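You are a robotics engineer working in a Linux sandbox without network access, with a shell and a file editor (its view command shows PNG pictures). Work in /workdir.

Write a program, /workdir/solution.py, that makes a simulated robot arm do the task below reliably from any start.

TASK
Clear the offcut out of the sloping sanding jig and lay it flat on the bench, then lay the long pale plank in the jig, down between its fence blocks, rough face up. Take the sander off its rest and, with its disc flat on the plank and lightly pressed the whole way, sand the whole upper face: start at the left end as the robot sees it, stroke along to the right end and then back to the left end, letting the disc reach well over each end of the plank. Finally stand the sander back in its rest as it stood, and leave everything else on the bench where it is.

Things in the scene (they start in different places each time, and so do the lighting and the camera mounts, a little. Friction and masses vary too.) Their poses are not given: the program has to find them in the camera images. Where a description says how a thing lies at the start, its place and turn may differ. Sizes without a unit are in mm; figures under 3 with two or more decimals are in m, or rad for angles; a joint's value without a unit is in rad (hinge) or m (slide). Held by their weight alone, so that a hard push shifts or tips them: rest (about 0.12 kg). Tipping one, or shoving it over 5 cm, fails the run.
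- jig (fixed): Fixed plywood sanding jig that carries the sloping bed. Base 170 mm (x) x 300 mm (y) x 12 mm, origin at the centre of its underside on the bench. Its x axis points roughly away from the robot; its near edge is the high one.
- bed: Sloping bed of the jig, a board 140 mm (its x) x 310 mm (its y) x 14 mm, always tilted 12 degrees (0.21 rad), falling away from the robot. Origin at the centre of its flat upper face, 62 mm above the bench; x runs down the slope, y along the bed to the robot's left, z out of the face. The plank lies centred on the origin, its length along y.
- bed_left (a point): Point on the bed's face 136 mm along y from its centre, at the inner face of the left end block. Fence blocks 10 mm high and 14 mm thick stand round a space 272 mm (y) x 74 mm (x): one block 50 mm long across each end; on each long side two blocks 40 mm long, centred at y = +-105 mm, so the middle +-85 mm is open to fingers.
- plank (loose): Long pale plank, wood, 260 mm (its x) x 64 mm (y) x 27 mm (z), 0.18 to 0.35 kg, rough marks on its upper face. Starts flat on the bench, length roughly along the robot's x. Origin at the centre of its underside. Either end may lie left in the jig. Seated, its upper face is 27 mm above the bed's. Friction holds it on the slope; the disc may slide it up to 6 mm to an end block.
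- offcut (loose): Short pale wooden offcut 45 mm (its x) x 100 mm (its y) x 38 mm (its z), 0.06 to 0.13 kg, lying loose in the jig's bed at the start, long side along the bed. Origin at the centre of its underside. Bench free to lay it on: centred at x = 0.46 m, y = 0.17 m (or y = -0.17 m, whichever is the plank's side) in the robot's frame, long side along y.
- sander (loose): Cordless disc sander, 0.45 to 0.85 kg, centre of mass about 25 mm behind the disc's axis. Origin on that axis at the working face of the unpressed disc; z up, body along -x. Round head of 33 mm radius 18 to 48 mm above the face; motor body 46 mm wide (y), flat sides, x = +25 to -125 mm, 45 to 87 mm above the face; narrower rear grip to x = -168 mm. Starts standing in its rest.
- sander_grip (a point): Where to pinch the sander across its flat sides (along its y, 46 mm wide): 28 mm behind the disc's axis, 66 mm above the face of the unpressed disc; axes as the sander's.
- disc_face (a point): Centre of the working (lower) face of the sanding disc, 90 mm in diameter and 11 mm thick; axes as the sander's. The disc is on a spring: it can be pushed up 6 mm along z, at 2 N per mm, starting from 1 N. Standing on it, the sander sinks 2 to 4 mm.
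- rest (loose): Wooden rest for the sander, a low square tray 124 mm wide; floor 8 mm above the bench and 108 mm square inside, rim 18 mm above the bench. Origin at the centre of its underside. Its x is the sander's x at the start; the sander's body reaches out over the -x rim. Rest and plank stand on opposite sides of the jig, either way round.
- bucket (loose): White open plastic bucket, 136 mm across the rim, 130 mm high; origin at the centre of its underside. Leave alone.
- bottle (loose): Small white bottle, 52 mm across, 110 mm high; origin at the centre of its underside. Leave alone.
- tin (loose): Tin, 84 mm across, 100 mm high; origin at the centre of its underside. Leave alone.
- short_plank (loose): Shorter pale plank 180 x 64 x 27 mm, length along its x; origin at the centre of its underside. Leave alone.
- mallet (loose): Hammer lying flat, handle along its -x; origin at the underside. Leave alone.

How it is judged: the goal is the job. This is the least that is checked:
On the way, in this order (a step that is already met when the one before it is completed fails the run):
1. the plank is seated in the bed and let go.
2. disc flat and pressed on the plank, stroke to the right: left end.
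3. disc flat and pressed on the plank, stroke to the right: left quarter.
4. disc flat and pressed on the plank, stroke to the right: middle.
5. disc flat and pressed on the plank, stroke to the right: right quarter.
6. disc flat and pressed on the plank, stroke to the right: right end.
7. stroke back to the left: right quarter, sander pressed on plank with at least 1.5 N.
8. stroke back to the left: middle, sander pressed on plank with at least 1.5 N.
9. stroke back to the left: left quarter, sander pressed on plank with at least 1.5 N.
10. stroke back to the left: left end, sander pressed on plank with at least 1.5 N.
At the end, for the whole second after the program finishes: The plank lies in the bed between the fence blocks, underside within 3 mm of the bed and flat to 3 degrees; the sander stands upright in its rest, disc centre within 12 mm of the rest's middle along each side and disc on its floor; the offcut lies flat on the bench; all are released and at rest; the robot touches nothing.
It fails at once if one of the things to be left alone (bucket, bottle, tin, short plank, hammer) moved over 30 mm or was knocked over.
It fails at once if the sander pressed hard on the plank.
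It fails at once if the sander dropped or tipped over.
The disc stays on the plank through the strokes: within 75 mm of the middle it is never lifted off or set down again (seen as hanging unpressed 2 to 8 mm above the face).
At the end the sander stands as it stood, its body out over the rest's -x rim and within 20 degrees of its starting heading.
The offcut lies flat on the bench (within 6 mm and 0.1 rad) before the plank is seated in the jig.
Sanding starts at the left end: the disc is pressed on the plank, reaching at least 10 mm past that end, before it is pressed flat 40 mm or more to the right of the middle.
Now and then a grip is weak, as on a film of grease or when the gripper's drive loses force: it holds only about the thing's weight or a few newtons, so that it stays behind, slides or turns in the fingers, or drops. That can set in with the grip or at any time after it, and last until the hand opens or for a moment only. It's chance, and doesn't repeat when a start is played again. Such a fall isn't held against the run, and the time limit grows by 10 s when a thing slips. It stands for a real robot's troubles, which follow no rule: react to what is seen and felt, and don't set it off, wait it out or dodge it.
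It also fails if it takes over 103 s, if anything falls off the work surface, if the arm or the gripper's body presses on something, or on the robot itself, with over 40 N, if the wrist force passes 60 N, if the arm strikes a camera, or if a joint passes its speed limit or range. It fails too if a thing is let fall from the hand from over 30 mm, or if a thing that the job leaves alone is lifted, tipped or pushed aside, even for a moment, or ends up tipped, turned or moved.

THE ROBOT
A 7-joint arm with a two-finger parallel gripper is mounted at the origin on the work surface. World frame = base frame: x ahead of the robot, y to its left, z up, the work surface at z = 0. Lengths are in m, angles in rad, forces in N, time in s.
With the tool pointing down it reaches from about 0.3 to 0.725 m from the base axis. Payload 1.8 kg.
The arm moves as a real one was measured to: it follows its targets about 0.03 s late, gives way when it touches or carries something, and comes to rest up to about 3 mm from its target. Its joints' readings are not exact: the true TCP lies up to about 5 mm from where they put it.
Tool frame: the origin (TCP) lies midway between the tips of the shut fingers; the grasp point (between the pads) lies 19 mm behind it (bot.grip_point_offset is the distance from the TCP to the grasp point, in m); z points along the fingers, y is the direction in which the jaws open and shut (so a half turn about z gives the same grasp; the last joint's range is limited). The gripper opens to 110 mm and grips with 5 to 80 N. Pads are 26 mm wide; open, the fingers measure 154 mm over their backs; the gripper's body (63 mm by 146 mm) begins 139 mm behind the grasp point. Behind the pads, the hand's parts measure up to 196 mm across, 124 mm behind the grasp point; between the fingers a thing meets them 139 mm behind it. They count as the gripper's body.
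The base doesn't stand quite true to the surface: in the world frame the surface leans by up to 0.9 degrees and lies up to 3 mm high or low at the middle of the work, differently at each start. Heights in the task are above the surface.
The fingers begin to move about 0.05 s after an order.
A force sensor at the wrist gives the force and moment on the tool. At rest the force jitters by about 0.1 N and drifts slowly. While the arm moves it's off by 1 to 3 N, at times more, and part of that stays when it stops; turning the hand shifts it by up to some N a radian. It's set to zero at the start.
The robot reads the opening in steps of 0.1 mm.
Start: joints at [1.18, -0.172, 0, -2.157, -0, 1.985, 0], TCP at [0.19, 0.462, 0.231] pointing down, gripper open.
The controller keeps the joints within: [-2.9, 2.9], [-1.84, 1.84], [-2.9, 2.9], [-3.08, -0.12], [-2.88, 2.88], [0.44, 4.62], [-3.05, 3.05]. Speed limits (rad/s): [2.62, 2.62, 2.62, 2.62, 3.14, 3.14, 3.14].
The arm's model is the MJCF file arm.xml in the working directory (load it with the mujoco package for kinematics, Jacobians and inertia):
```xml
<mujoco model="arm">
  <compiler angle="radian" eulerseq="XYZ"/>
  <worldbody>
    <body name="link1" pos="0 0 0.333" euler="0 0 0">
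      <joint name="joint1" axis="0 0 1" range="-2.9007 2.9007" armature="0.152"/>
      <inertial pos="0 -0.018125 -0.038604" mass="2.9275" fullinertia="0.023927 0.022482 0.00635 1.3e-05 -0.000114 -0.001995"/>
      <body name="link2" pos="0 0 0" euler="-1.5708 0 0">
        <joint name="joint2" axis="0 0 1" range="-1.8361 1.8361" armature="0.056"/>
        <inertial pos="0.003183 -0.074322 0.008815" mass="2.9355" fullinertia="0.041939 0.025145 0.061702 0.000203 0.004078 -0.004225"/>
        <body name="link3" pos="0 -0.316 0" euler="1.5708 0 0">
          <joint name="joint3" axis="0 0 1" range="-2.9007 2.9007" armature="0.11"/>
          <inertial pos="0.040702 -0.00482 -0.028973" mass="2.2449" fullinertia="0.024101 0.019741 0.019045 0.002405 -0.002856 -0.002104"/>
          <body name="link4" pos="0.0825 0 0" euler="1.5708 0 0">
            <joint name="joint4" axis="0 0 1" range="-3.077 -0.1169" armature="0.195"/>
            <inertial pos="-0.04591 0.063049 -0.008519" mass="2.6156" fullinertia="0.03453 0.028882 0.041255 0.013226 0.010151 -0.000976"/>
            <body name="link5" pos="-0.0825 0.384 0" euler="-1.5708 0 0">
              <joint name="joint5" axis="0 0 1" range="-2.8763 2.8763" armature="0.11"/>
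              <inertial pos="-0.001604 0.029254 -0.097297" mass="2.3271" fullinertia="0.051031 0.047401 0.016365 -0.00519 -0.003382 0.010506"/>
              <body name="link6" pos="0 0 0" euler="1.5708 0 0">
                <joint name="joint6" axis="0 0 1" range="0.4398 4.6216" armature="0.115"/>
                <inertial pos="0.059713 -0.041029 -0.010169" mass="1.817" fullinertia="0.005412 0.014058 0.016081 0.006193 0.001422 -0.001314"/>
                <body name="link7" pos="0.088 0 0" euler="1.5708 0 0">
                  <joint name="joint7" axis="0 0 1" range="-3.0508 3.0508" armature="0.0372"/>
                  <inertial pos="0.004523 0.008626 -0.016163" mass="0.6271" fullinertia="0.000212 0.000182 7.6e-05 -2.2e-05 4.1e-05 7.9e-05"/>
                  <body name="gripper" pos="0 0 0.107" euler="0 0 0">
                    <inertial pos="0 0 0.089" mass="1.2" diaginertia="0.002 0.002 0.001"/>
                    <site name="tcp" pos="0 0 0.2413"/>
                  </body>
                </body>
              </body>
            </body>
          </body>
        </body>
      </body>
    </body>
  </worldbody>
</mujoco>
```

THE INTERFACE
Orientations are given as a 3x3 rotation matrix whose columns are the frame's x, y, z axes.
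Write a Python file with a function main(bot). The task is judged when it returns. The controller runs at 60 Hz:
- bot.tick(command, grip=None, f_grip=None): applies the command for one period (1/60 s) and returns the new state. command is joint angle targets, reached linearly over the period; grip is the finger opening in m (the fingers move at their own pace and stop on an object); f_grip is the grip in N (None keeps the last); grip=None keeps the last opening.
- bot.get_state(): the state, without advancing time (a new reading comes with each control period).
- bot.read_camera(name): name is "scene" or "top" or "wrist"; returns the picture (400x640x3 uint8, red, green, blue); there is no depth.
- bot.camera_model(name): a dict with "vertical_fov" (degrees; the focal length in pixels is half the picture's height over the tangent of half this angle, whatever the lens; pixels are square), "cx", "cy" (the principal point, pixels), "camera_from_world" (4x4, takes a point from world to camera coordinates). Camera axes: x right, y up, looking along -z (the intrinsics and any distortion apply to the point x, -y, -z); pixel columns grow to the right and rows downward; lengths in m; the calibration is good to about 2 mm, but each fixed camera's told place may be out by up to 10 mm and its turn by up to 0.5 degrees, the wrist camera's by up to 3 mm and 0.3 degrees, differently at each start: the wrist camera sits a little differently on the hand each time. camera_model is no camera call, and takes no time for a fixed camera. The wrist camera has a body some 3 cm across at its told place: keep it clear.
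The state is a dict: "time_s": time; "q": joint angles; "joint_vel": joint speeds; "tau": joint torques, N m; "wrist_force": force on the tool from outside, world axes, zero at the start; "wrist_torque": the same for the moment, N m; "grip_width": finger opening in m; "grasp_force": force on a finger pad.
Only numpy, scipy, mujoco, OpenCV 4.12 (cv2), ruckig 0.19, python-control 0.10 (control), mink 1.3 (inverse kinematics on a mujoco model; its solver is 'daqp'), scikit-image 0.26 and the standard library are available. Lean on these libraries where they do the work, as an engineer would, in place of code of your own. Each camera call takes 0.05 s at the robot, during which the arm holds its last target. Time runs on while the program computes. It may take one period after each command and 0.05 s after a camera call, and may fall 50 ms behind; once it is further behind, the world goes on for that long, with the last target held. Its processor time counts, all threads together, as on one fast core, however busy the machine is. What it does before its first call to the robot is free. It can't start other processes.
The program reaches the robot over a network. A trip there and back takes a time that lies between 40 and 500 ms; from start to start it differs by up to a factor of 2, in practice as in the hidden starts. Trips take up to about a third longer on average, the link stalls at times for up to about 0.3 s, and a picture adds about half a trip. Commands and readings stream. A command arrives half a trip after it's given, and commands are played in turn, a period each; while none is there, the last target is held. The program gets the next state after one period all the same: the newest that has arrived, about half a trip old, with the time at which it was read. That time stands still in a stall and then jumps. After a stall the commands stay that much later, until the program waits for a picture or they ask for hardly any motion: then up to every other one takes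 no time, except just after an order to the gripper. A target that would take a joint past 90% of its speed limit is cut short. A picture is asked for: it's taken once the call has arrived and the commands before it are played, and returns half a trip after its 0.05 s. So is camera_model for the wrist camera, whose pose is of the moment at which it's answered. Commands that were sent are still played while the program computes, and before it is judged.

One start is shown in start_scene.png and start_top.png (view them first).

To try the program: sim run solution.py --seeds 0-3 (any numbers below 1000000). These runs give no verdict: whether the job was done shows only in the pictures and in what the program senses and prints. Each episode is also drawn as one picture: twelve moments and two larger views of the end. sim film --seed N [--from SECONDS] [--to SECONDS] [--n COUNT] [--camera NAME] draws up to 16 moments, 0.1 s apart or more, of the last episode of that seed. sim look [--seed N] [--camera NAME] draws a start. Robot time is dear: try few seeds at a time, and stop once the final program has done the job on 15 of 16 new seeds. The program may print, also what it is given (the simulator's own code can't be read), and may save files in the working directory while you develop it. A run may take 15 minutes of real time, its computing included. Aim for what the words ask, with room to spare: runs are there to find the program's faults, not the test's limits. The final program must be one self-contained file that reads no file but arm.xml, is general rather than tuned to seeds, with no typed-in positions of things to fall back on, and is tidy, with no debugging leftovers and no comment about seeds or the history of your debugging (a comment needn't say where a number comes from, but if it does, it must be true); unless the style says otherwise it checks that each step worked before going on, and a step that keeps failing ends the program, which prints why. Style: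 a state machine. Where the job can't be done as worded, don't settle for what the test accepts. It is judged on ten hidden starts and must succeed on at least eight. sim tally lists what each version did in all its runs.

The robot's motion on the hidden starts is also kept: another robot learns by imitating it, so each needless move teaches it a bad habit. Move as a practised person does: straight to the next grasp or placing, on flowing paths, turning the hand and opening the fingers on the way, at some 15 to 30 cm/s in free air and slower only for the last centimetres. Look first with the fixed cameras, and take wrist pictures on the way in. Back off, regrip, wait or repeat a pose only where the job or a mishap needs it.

View /workdir/start_scene.png

View /workdir/start_top.png

```bash
cd /workdir; ls -la; sim --help; nproc; python --version
```

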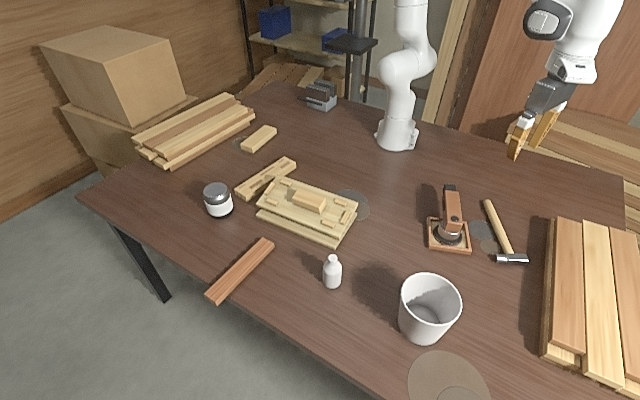

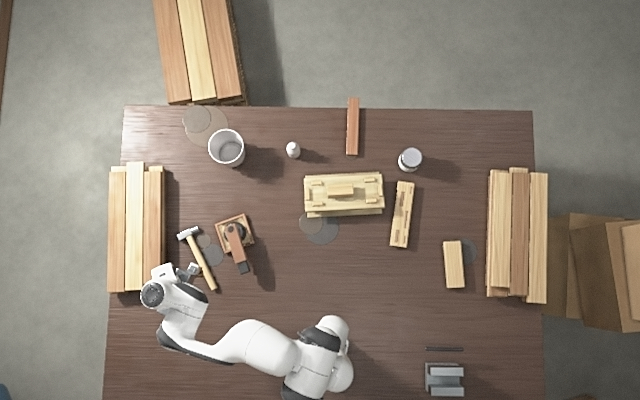

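```text
total 716
drwxr-xr-x  3 agent agent   4096 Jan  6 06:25 .
drwxr-xr-x 23 root  root    4096 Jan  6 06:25 ..
-rw-r--r--  1 agent agent   2515 Jan  1  1970 arm.xml
drwxr-xr-x  2 agent agent   4096 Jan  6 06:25 pics
-rw-r--r--  1 agent agent 383888 Jan  1  1970 start_scene.png
-rw-r--r--  1 agent agent 331421 Jan  1  1970 start_top.png
usage: sim [-h] {run,look,film,tally} ...

positional arguments:
  {run,look,film,tally}

options:
  -h, --help            show this help message and exit
4
Python 3.13.15
```

```bash
cd /workdir; for c in run look film tally; do sim $c --help; done; ls pics; sim look --seed 1; sim look --seed 1 --camera wrist; ls pics; pip list 2>/dev/null
```

```text
usage: sim run [-h] [--seeds SEEDS] [--film] program

positional arguments:
  program

options:
  -h, --help     show this help message and exit
  --seeds SEEDS
  --film
usage: sim look [-h] [--seed SEED] [--camera CAMERA]

options:
  -h, --help       show this help message and exit
  --seed SEED
  --camera CAMERA
usage: sim film [-h] [--seed SEED] [--from START] [--to STOP] [--n N]
                [--camera CAMERA]

options:
  -h, --help       show this help message and exit
  --seed SEED
  --from START
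  --to STOP
  --n N
  --camera CAMERA
usage: sim tally [-h] [program]

positional arguments:
  program

options:
  -h, --help  show this help message and exit
picture: /workdir/pics/look_1.png
picture: /workdir/pics/look_2.png
look_1.png
look_2.png
```

View /workdir/pics/look_1.png

View /workdir/pics/look_2.png

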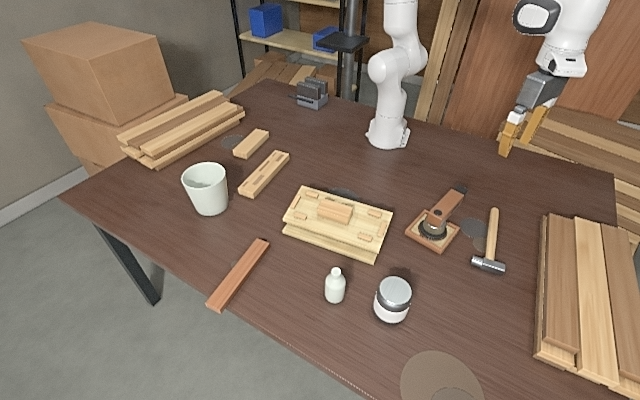

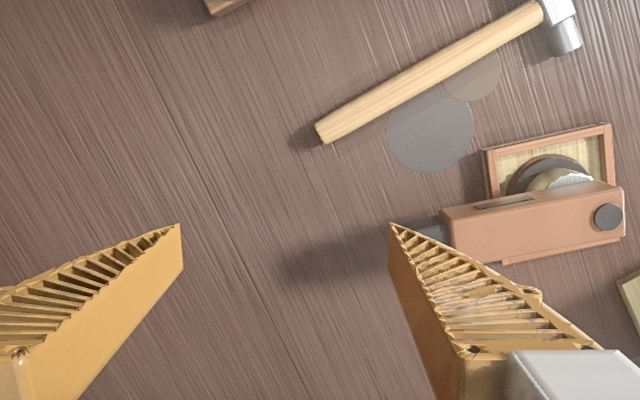

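```bash
cd /workdir; mkdir -p dev data; cat > dev/cap.py <<'E'
import numpy as np, pickle, time, os
def main(bot):
    d={}
    s=bot.get_state(); d['state']=s
    for c in ('top','scene','wrist'):
        d[c]=bot.read_camera(c); d[c+'_m']=bot.camera_model(c)
        print(c,d[c+'_m'], bot.get_state()['time_s'])
    print(s, bot.grip_point_offset, [a for a in dir(bot) if a[0]!='_'])
    n=len([f for f in os.listdir('data') if f.startswith('cap')])
    pickle.dump(d,open('data/cap_%d_%d.pkl'%(time.time()*1000,os.getpid()),'wb'))
E
sim run dev/cap.py --seeds 0-1; ls data pics
```

```text
seed 0: ran (1.98 s)
  peaks (forces smoothed over 0.04 s; joint_speed as a share of its limit): {'wrist_N': 0.03, 'joint_speed': 0.0}
  printed:
    top {'vertical_fov': 41.73269359302433, 'cx': 327.8493583690041, 'cy': 200.09423040339993, 'camera_from_world': array([[-0.01016488, -0.99991247, -0.00846975, -0.01728332],
           [ 0.98838051, -0.01133158,  0.15157693, -0.56936439],
           [-0.15165964, -0.00683058,  0.98840917, -2.01370545],
           [ 0.        ,  0.        ,  0.        ,  1.        ]])} 0.1417
    scene {'vertical_fov': 62.921303727279145, 'cx': 319.334920604782, 'cy': 202.9662732098185, 'camera_from_world': array([[-0.54926252,  0.83545328,  0.01812455,  0.30550447],
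           [-0.58076853, -0.39723724,  0.71057054,  0.26463965],
           [ 0.60084824,  0.37976359,  0.7033925 , -1.4511597 ],
           [ 0.        ,  0.        ,  0.        ,  1.        ]])} 0.3667
    wrist {'vertical_fov': 49.30646604051698, 'cx': 323.75533609949827, 'cy': 198.73892258803795, 'camera_from_world': array([[ 9.24906865e-01, -3.80193702e-01, -1.97960938e-04,
            -2.00334173e-02],
           [ 3.69793291e-01,  8.99726231e-01, -2.31831039e-01,
            -4.55171910e-01],
           [ 8.83188118e-02,  2.14348915e-01,  9.72756049e-01,
            -5.73933270e-01],
           [ 0.00000000e+00,  0.00000000e+00,  0.00000000e+00,
             1.00000000e+00]])} 0.6417
    {'time_s': 0.0, 'q': array([ 1.17974514e+00, -1.72662738e-01,  2.31588754e-05, -2.15953948e+00,
           -9.46101979e-05,  1.98579665e+00,  3.97055316e-05]), 'joint_vel': array([-0.00057891, -0.00070702, -0.00047739, -0.00026097,  0.0001243 ,
            0.00081152,  0.00018733]), 'tau': array([ 3.88107902e-03, -2.75424301e+01, -1.55320026e-01,  2.60053711e+01,
            7.25222280e-01,  2.85517654e+00,  9.73647421e-02]), 'wrist_force': array([0., 0., 0.]), 'wrist_torque': array([-0.00155031, -0.0010028 , -0.00233191]), 'grasp_force': 0.0, 'grip_width': 0.110514} 0.0189 ['IKError', 'camera_model', 'get_state', 'grip_point_offset', 'read_camera', 'tick']
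seed 1: ran (2.07 s)
  peaks (forces smoothed over 0.04 s; joint_speed as a share of its limit): {'wrist_N': 0.03, 'joint_speed': 0.0}
  printed:
    top {'vertical_fov': 41.73269359302433, 'cx': 327.8493583690041, 'cy': 200.09423040339993, 'camera_from_world': array([[-0.01991346, -0.99977452, -0.00737341,  0.01428601],
           [ 0.98930437, -0.02076972,  0.14437966, -0.56009121],
           [-0.14450025, -0.00441945,  0.98949489, -2.03591613],
           [ 0.        ,  0.        ,  0.        ,  1.        ]])} 0.15
    scene {'vertical_fov': 62.921303727279145, 'cx': 319.334920604782, 'cy': 202.9662732098185, 'camera_from_world': array([[-0.52102579,  0.85343223,  0.01362197,  0.28719887],
           [-0.57997126, -0.36569511,  0.72794259,  0.28135431],
           [ 0.62623116,  0.37137651,  0.68550275, -1.42842768],
           [ 0.        ,  0.        ,  0.        ,  1.        ]])} 0.3917
    wrist {'vertical_fov': 49.30646604051698, 'cx': 323.75533609949827, 'cy': 198.73892258803795, 'camera_from_world': array([[ 9.24928700e-01, -3.80140583e-01, -1.90250634e-04,
            -2.00426975e-02],
           [ 3.69743105e-01,  8.99746387e-01, -2.31832860e-01,
            -4.55172022e-01],
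           [ 8.83002560e-02,  2.14358522e-01,  9.72755616e-01,
            -5.73933311e-01],
           [ 0.00000000e+00,  0.00000000e+00,  0.00000000e+00,
             1.00000000e+00]])} 0.7167
    {'time_s': 0.0, 'q': array([ 1.17982001e+00, -1.72635513e-01, -7.22213151e-06, -2.15955806e+00,
           -9.50270978e-05,  1.98585901e+00, -1.04924117e-05]), 'joint_vel': array([-5.75214503e-04,  1.57523294e-05,  7.08244986e-04,  1.17745150e-04,
            1.84989823e-04,  2.56071739e-04,  4.70944162e-04]), 'tau': array([ -0.2345468 , -27.13201879,  -0.42162089,  26.1129389 ,
             0.73581791,   2.90346148,   0.10052835]), 'wrist_force': array([0., 0., 0.]), 'wrist_torque': array([ 0.00230115, -0.00526493,  0.00155768]), 'grasp_force': 0.0, 'grip_width': 0.110514} 0.0189 ['IKError', 'camera_model', 'get_state', 'grip_point_offset', 'read_camera', 'tick']
2 run
data:
cap_1799216791475_1048.pkl
cap_1799216792741_1046.pkl

pics:
look_1.png
look_2.png
```

```bash
cd /workdir; sed -i '/print/d' dev/cap.py; rm data/*; for s in $(seq 0 15); do sim run dev/cap.py --seeds $s >/dev/null; mv data/cap_* data/s$s.pkl; done; cat > dev/m.py <<'E'
import pickle,cv2,numpy as np
ims=[pickle.load(open(f'data/s{i}.pkl','rb'))['top'][60:340,100:560] for i in range(16)]
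M=np.vstack([np.hstack(ims[i*4:i*4+4]) for i in range(4)])
cv2.imwrite('pics/m.png',M[...,::-1])
ims=[pickle.load(open(f'data/s{i}.pkl','rb'))['scene'][80:360,100:560] for i in range(16)]
M=np.vstack([np.hstack(ims[i*4:i*4+4]) for i in range(4)])
cv2.imwrite('pics/m2.png',M[...,::-1])
E
python dev/m.py; sim tally
```

View /workdir/pics/m.png

View /workdir/pics/m2.png

```text
version 1, dev/cap.py: 2 runs, on seeds 0-1; peak wrist force 0 N, highest fall 0 mm, largest shift of a thing to be left alone 0 mm
version 2, dev/cap.py: 16 runs, on seeds 0-15; peak wrist force 0 N, highest fall 0 mm, largest shift of a thing to be left alone 0 mm
The program as it stands hasn't run.
```

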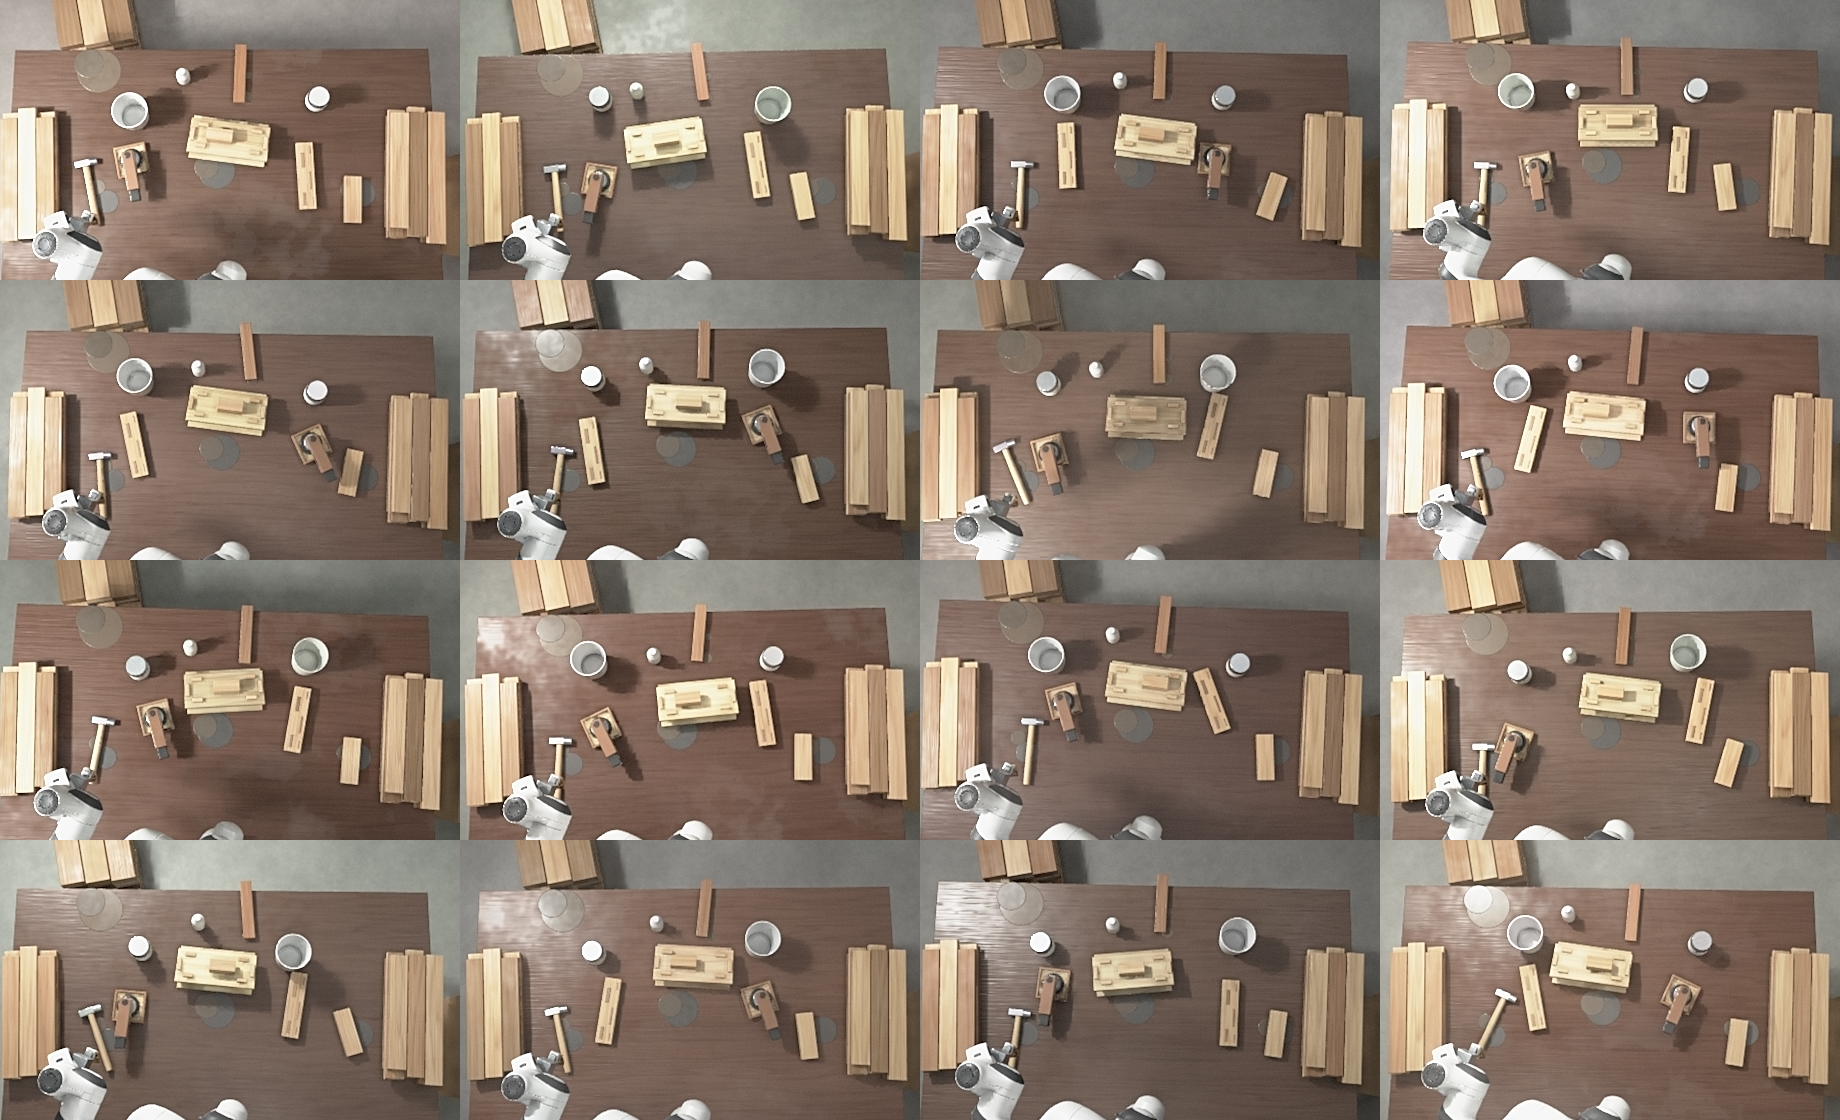

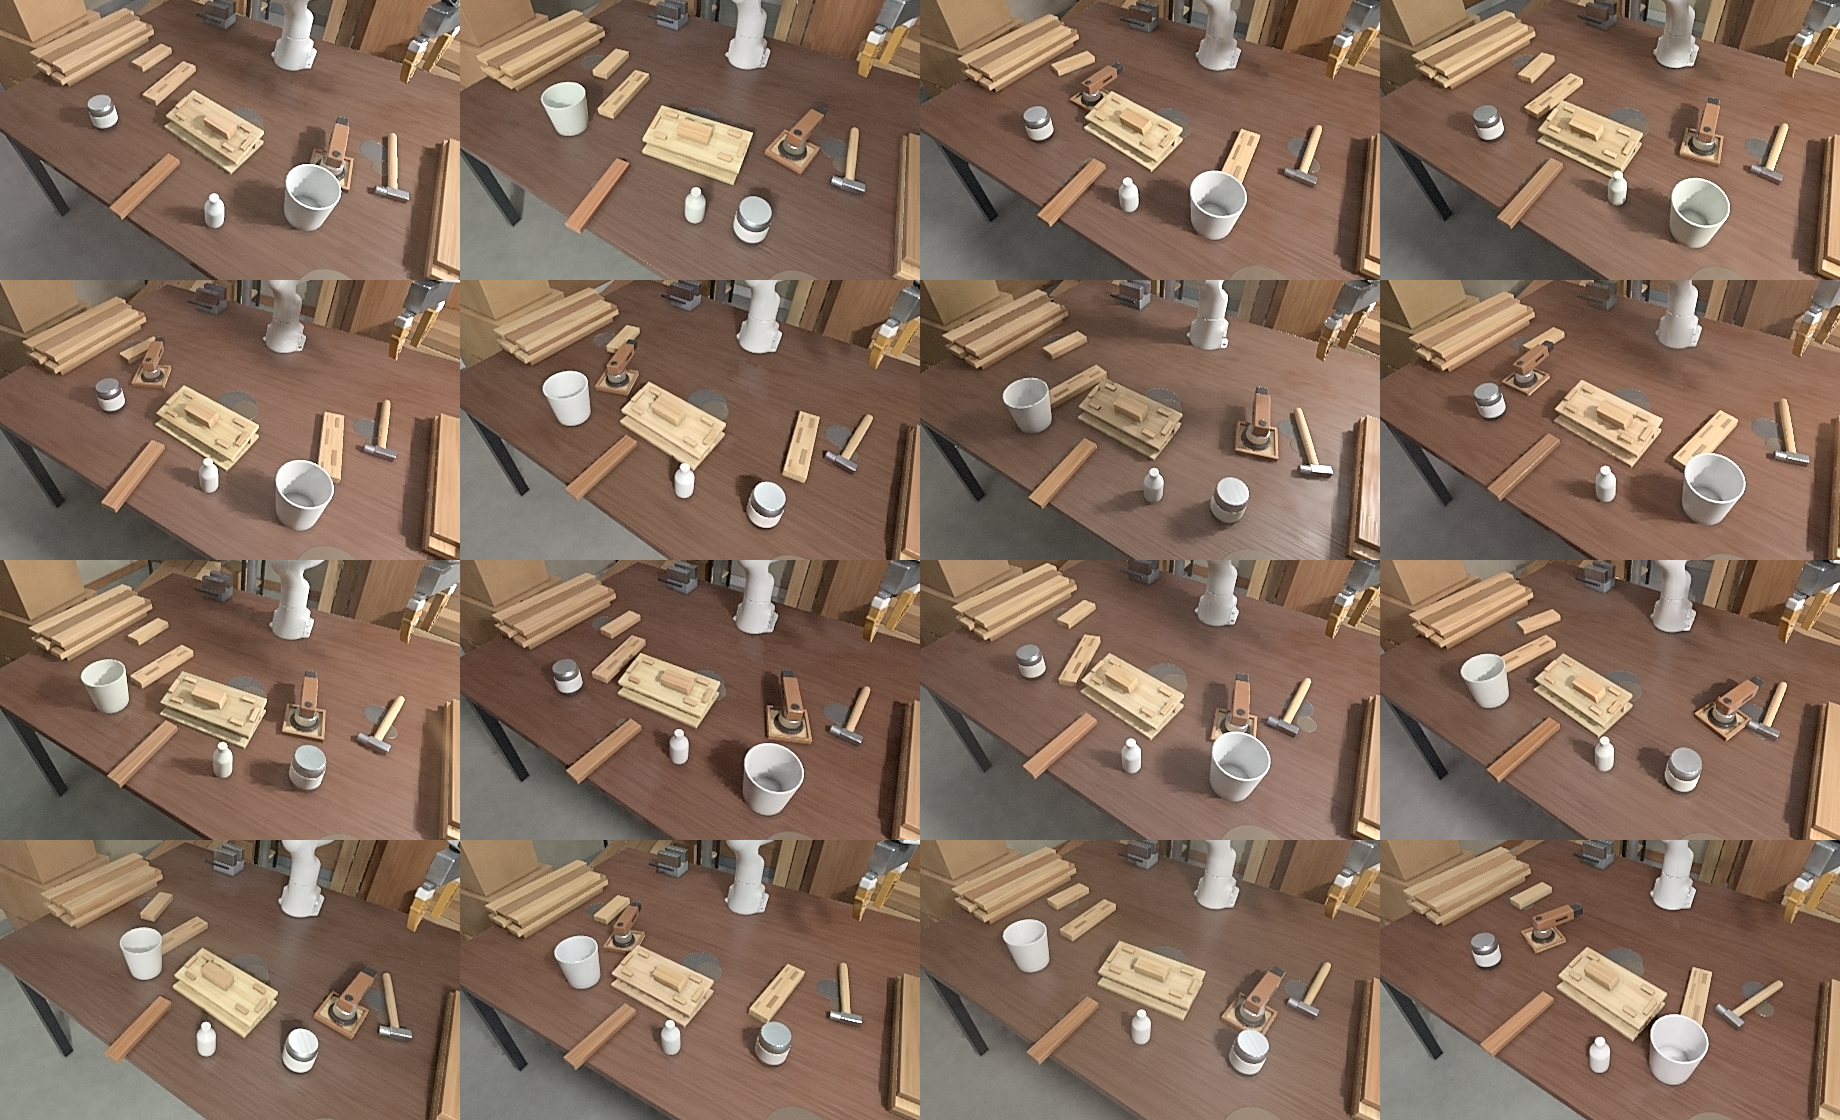

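```bash
cd /workdir; cat > dev/r.py <<'E'
import pickle,cv2,numpy as np,mujoco
np.set_printoptions(precision=4,suppress=True)
def proj(m,P):
    T=m['camera_from_world'];c=P@T[:3,:3].T+T[:3,3];f=200/np.tan(np.radians(m['vertical_fov'])/2)
    return np.stack([m['cx']+f*c[...,0]/-c[...,2],m['cy']-f*c[...,1]/-c[...,2]],-1)
out=[]
for i in (2,6,14):
    d=pickle.load(open(f'data/s{i}.pkl','rb'))
    X,Y=np.meshgrid(np.arange(.9,.2,-.001),np.arange(.8,-.8,-.001),indexing='ij')
    uv=proj(d['top_m'],np.stack([X,Y,0*X+.027],-1)).astype('f4')
    im=cv2.remap(d['top'],uv[...,0],uv[...,1],cv2.INTER_CUBIC)
    im[::100,::4]=255;im[::4,::100]=255
    out.append(im[50:650])
cv2.imwrite('pics/m.png',np.vstack(out)[...,::-1])
m=mujoco.MjModel.from_xml_path('arm.xml');D=mujoco.MjData(m)
for i in range(4):
    d=pickle.load(open(f'data/s{i}.pkl','rb'))
    D.qpos[:]=d['state']['q'];mujoco.mj_kinematics(m,D)
    T=np.eye(4);T[:3,:3]=D.site_xmat[0].reshape(3,3);T[:3,3]=D.site_xpos[0]
    print(np.linalg.inv(T)@np.linalg.inv(d['wrist_m']['camera_from_world']), np.linalg.inv(d['top_m']['camera_from_world'])[:3,3],np.linalg.inv(d['scene_m']['camera_from_world'])[:3,3])
print(T)
E
python dev/r.py
```

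View /workdir/pics/m.png

```text
[[ 0.001   0.973   0.2308  0.0764]
 [ 1.     -0.0011  0.      0.0195]
 [ 0.0003  0.2308 -0.973  -0.2225]
 [ 0.      0.      0.      1.    ]] [ 0.2572 -0.0375  2.0765] [1.1934 0.401  0.8272]
[[ 0.001   0.973   0.2308  0.0764]
 [ 1.     -0.001   0.      0.0195]
 [ 0.0003  0.2308 -0.973  -0.2225]
 [ 0.      0.      0.      1.    ]] [ 0.2602 -0.0063  2.0955] [1.2073 0.3883 0.7705]
[[ 0.0009  0.973   0.2308  0.0764]
 [ 1.     -0.001   0.0001  0.0196]
 [ 0.0003  0.2308 -0.973  -0.2225]
 [ 0.      0.      0.      1.    ]] [ 0.2436 -0.0149  2.1002] [1.2091 0.4089 0.8085]
[[ 0.001   0.973   0.2308  0.0764]
 [ 1.     -0.001  -0.      0.0195]
 [ 0.0002  0.2308 -0.973  -0.2225]
 [ 0.      0.      0.      1.    ]] [ 0.2304 -0.0186  2.0946] [1.1997 0.3992 0.8136]
[[ 0.3813  0.9245 -0.0004  0.1903]
 [ 0.9245 -0.3813 -0.001   0.4615]
 [-0.0011  0.     -1.      0.2303]
 [ 0.      0.      0.      1.    ]]
```

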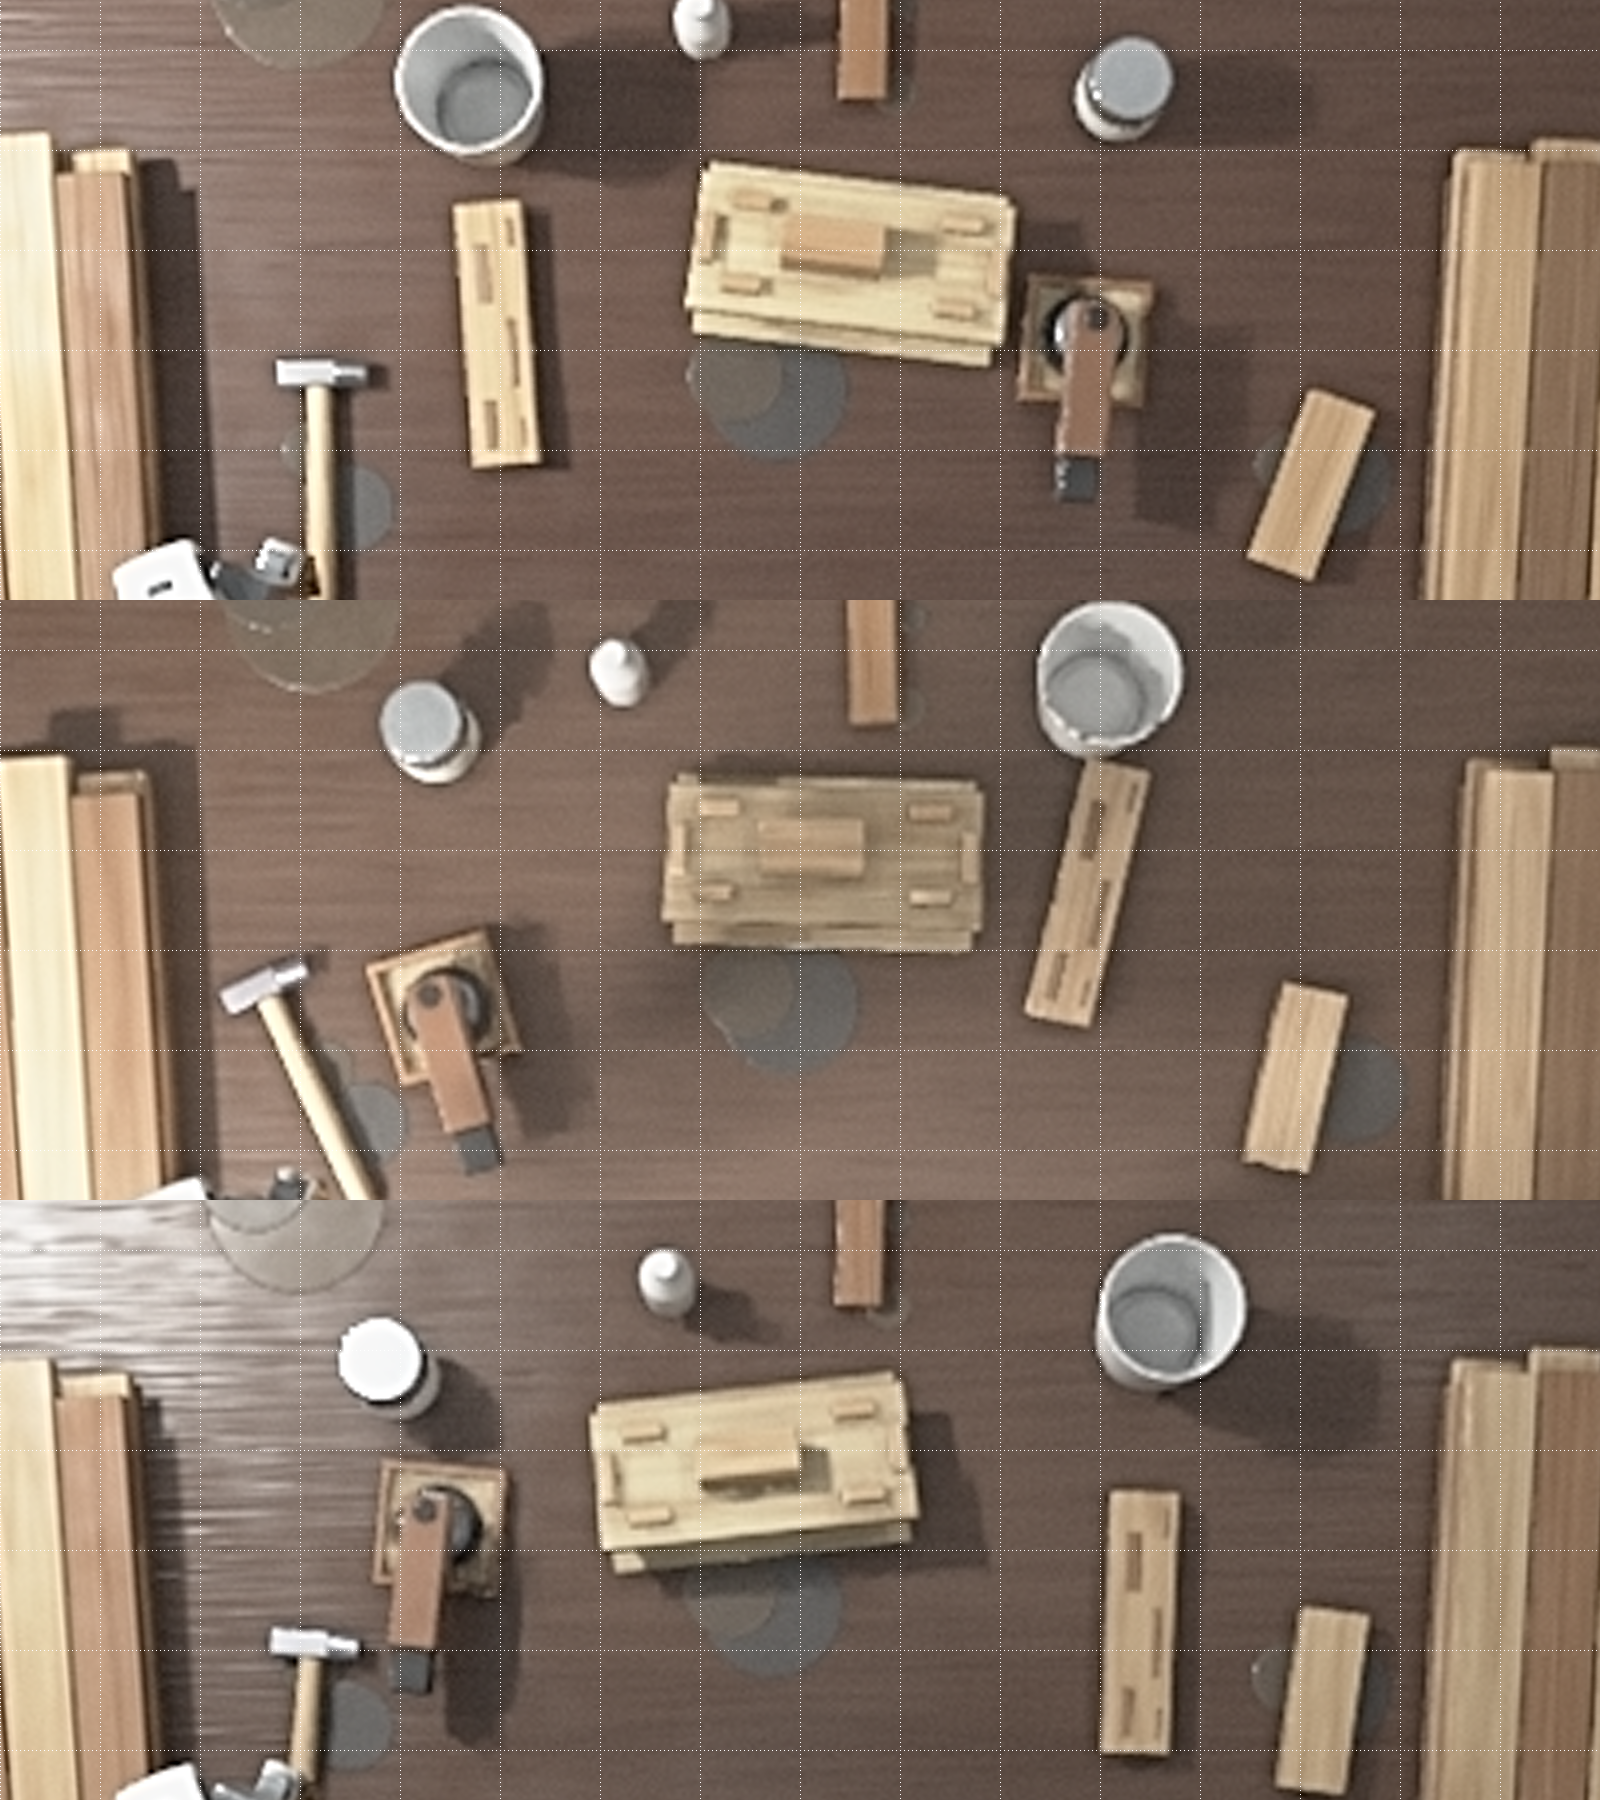

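```bash
cd /workdir; cat > dev/w.py <<'E'
import pickle,cv2,numpy as np
W=[pickle.load(open(f'data/s{i}.pkl','rb'))['wrist'] for i in range(16)]
ims=[cv2.resize(np.hstack([w[205:285,130:210],w[205:285,370:450]]),None,fx=3,fy=3,interpolation=cv2.INTER_NEAREST) for w in W]
cv2.imwrite('pics/m.png',np.vstack([np.hstack(ims[i*4:i*4+4]) for i in range(4)])[...,::-1])
out=[]
for i in (2,6,14,9):
    d=pickle.load(open(f'data/s{i}.pkl','rb'))['top'][100:330,110:560].astype('f4')
    R,G,B=d[...,0],d[...,1],d[...,2]
    out.append(np.hstack([np.clip((G-B)/(R+G+B+1)*1500,0,255),np.clip((R-G)/(R+G+B+1)*1500,0,255),np.clip((G-B)*4,0,255),R]))
cv2.imwrite('pics/m2.png',np.vstack(out))
E
python dev/w.py
```

View /workdir/pics/m.png

View /workdir/pics/m2.png

```text
[ WARN:0@0.266] global loadsave.cpp:1063 imwrite_ Unsupported depth image for selected encoder is fallbacked to CV_8U.
```

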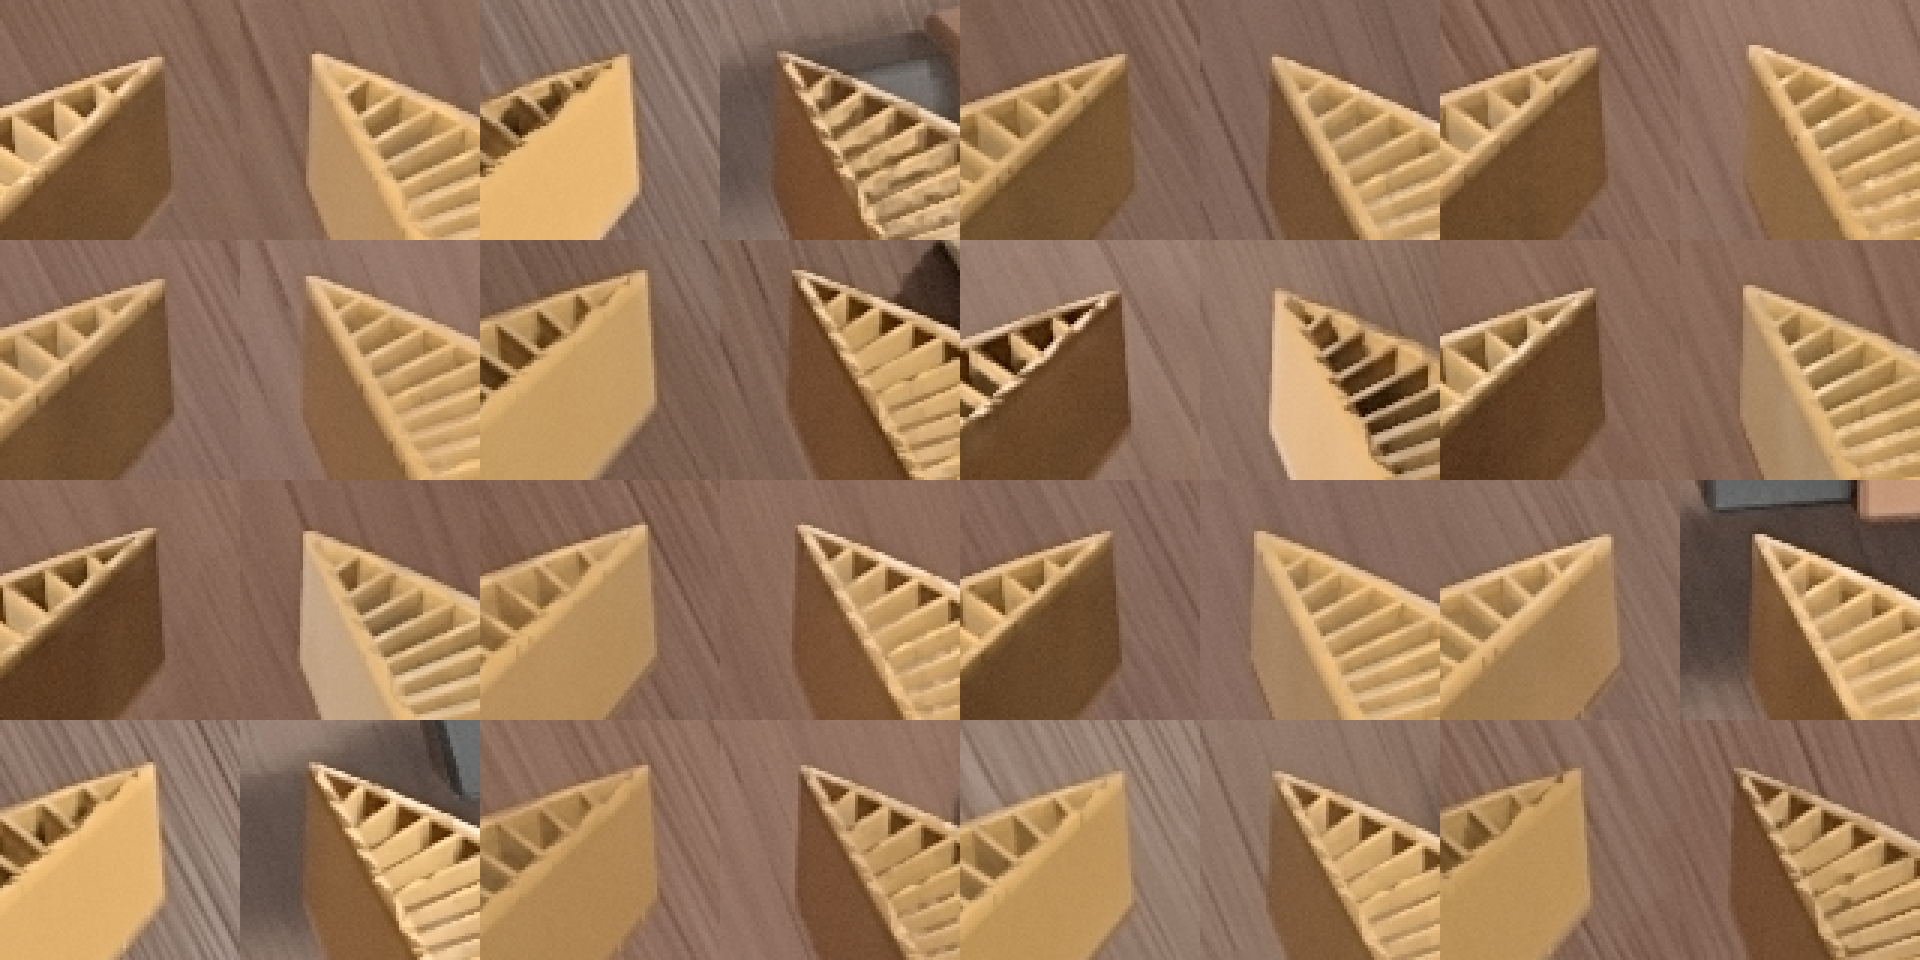

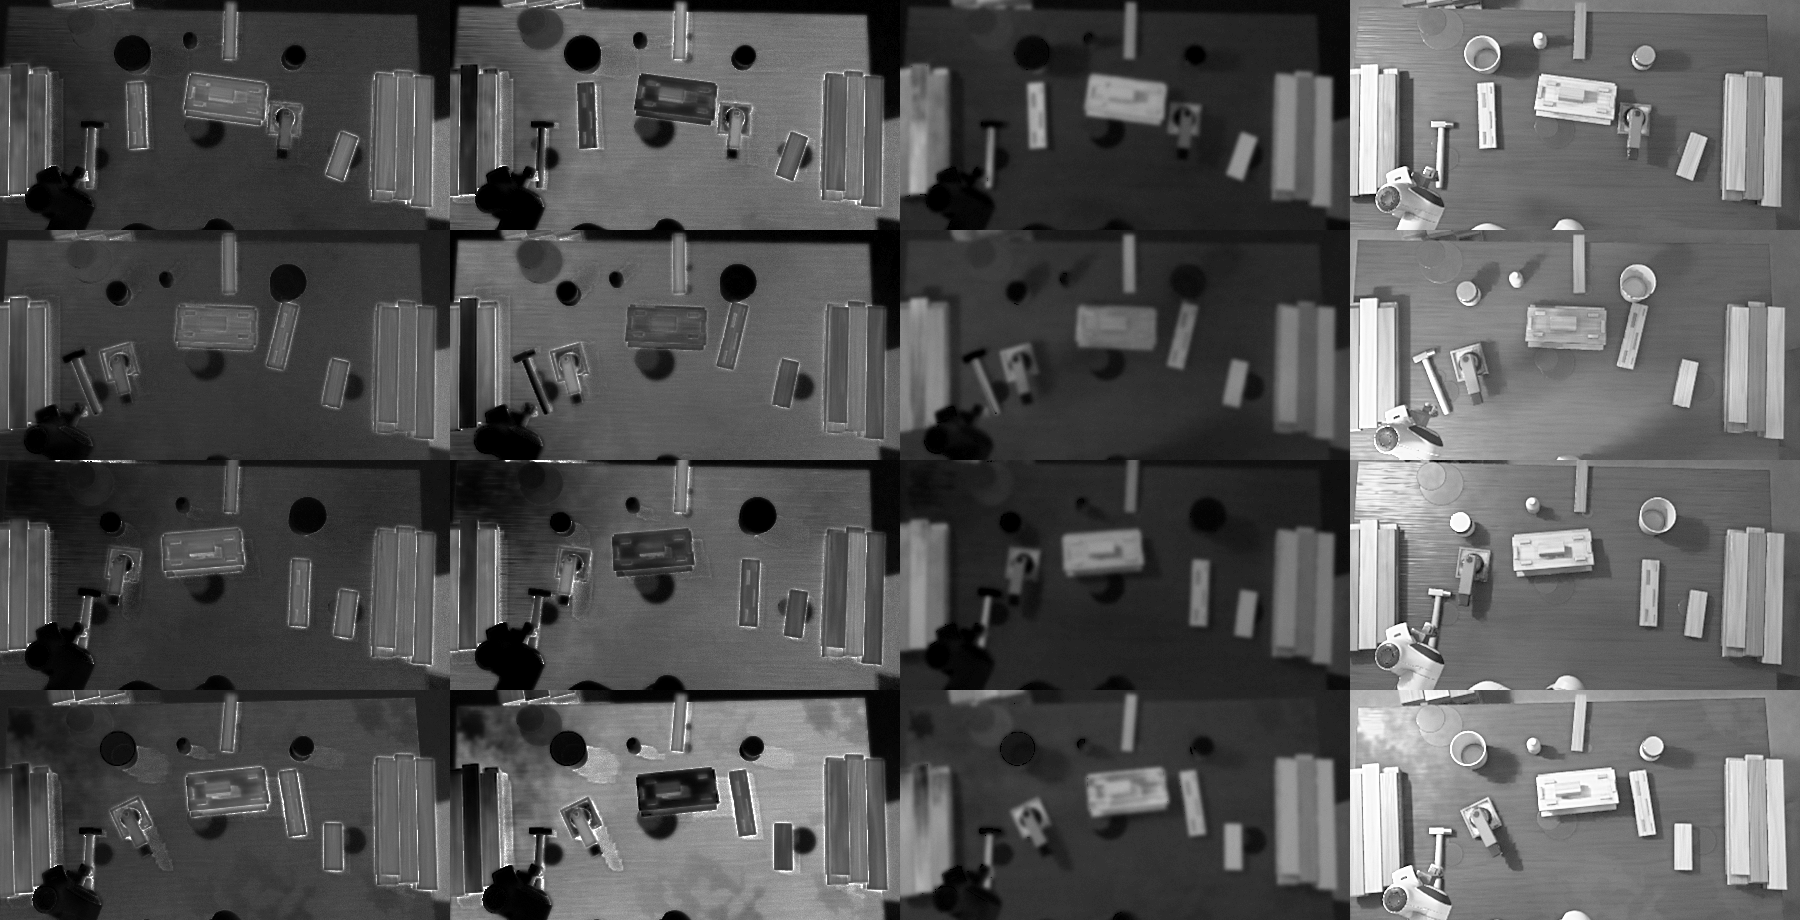

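```bash
cd /workdir; cat > dev/coarse.py <<'E'
import pickle,cv2,numpy as np,time
np.set_printoptions(precision=3,suppress=True)
def proj(m,P):
    T=m['camera_from_world'];c=P@T[:3,:3].T+T[:3,3];f=200/np.tan(np.radians(m['vertical_fov'])/2)
    return np.stack([m['cx']+f*c[...,0]/-c[...,2],m['cy']-f*c[...,1]/-c[...,2]],-1)
C=.005
XS=np.arange(.1,.95,C);YS=np.arange(-.68,.68,C)
def plan(d,z):
    X,Y=np.meshgrid(XS,YS,indexing='ij')
    uv=proj(d['top_m'],np.stack([X,Y,0*X+z],-1)).astype('f4')
    return cv2.remap(d['top'],uv[...,0],uv[...,1],cv2.INTER_LINEAR).astype('f4')
def box(x,y,x0,x1,hy): return np.clip((np.minimum(np.minimum(x-x0,x1-x),hy-abs(y)))/C+.5,0,1)
def match(ch,fn,r,yaws):
    n=int(r/C);g=np.arange(-n,n+1)*C;X,Y=np.meshgrid(g,g,indexing='ij');best=(-9,)
    for a in yaws:
        t=fn(np.cos(a)*X+np.sin(a)*Y,-np.sin(a)*X+np.cos(a)*Y).astype('f4')
        s=cv2.filter2D(ch,-1,t,borderType=cv2.BORDER_CONSTANT)
        i,j=np.unravel_index(s.argmax(),s.shape)
        if s[i,j]>best[0]:best=(s[i,j],XS[i],YS[j],a)
    return np.array(best)
def slab(lx,ly,ring=.02):
    def f(x,y):
        a=box(x,y,-lx/2,lx/2,ly/2);b=box(x,y,-lx/2-ring,lx/2+ring,ly/2+ring)-a
        return a/a.sum()-b/b.sum()
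    return f
def sander(x,y):
    body=box(x,y,-.125,.025,.023);grip=box(x,y,-.168,-.125,.018);disc=(np.hypot(x,y)<.045)*(1-body);rest=box(x,y,-.062,.062,.062)*(1-body)*(1-disc)
    t=body+rest*.8-grip*1.5-disc*.3
    m=np.maximum(box(x,y,-.18,0,.045),box(x,y,-.08,.08,.08))
    t=(t-t.sum()/m.sum())*m
    return t/abs(t).sum()*2
for i in range(16):
    d=pickle.load(open(f'data/s{i}.pkl','rb'));t=time.process_time()
    p=plan(d,.05);pale=p[...,1]-p[...,2]
    j=match(pale,slab(.165,.31),.21,np.radians(np.arange(-24,25,3)))
    X,Y=np.meshgrid(XS-j[1],YS-j[2],indexing='ij');a=j[3]
    jm=box(np.cos(a)*X+np.sin(a)*Y,-np.sin(a)*X+np.cos(a)*Y,-.095,.095,.165)>0
    p=plan(d,.027);pale=p[...,1]-p[...,2];pale[jm]=np.median(pale);pale[:,abs(YS)>.6]=np.median(pale)
    k=match(pale,slab(.26,.064),.17,np.radians(np.arange(-40,41,4)))
    p=plan(d,.06);w=p[...,0]-p[...,2];w[jm]=np.median(w);w[:,(YS-j[2])*(k[2]-j[2])>0]=np.median(w);w[:,abs(YS)>.6]=np.median(w)
    s=match(w,sander,.19,np.radians(np.arange(-48,49,4)))
    print(i,j,k,s,time.process_time()-t)
E
python dev/coarse.py
```

```text
0 [19.72   0.565 -0.025 -0.157] [18.96   0.43  -0.325  0.   ] [26.267  0.5    0.36   0.14 ] 0.400565194
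1 [17.857  0.555  0.095  0.105] [24.127  0.46  -0.265  0.14 ] [29.053  0.41   0.355 -0.279] 0.3485321920000001
2 [21.447  0.585 -0.05  -0.105] [22.287  0.52   0.305  0.07 ] [20.878  0.51  -0.285 -0.07 ] 0.3008142469999999
3 [21.696  0.605 -0.04   0.   ] [22.042  0.48  -0.29  -0.07 ] [24.783  0.43   0.275  0.14 ] 0.29721148399999997
4 [24.145  0.605  0.005 -0.105] [21.063  0.47   0.37   0.209] [22.415  0.475 -0.33   0.489] 0.29229409900000003
5 [19.639  0.615 -0.015 -0.052] [21.088  0.45   0.36   0.14 ] [22.64   0.535 -0.31   0.419] 0.2802289080000002
6 [13.373  0.585 -0.025  0.   ] [13.857  0.83  -0.07   0.   ] [25.238  0.44   0.355  0.279] 0.25069051200000025
7 [17.398  0.585  0.015 -0.052] [16.593  0.31  -0.465 -0.14 ] [23.337  0.88   0.33  -0.14 ] 0.266453018
8 [20.127  0.605 -0.015  0.105] [19.13  0.5  -0.31 -0.14] [23.79   0.495  0.255  0.279] 0.2790677989999999
9 [19.089  0.575 -0.05   0.105] [20.312  0.525 -0.31   0.14 ] [28.058  0.485  0.335  0.419] 0.33150768500000005
10 [20.686  0.6   -0.01  -0.105] [20.278  0.55  -0.275  0.349] [23.665  0.535  0.32   0.279] 0.3334719180000003
11 [21.765  0.565 -0.05  -0.105] [23.107  0.515 -0.37  -0.209] [29.482  0.39   0.37  -0.419] 0.3519272339999997
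12 [19.263  0.61   0.035 -0.105] [17.814  0.475 -0.275 -0.14 ] [28.501  0.465  0.375 -0.209] 0.358317188
13 [17.221  0.63  -0.03  -0.052] [19.109  0.46   0.315 -0.14 ] [19.61   0.495 -0.29   0.349] 0.32733627
14 [19.137  0.58   0.045  0.105] [16.345  0.43  -0.34   0.   ] [23.388  0.52   0.365 -0.14 ] 0.2972435339999997
15 [16.363  0.605  0.075 -0.105] [18.047  0.48   0.31   0.209] [22.723  0.495 -0.28  -0.349] 0.30834235399999965
```

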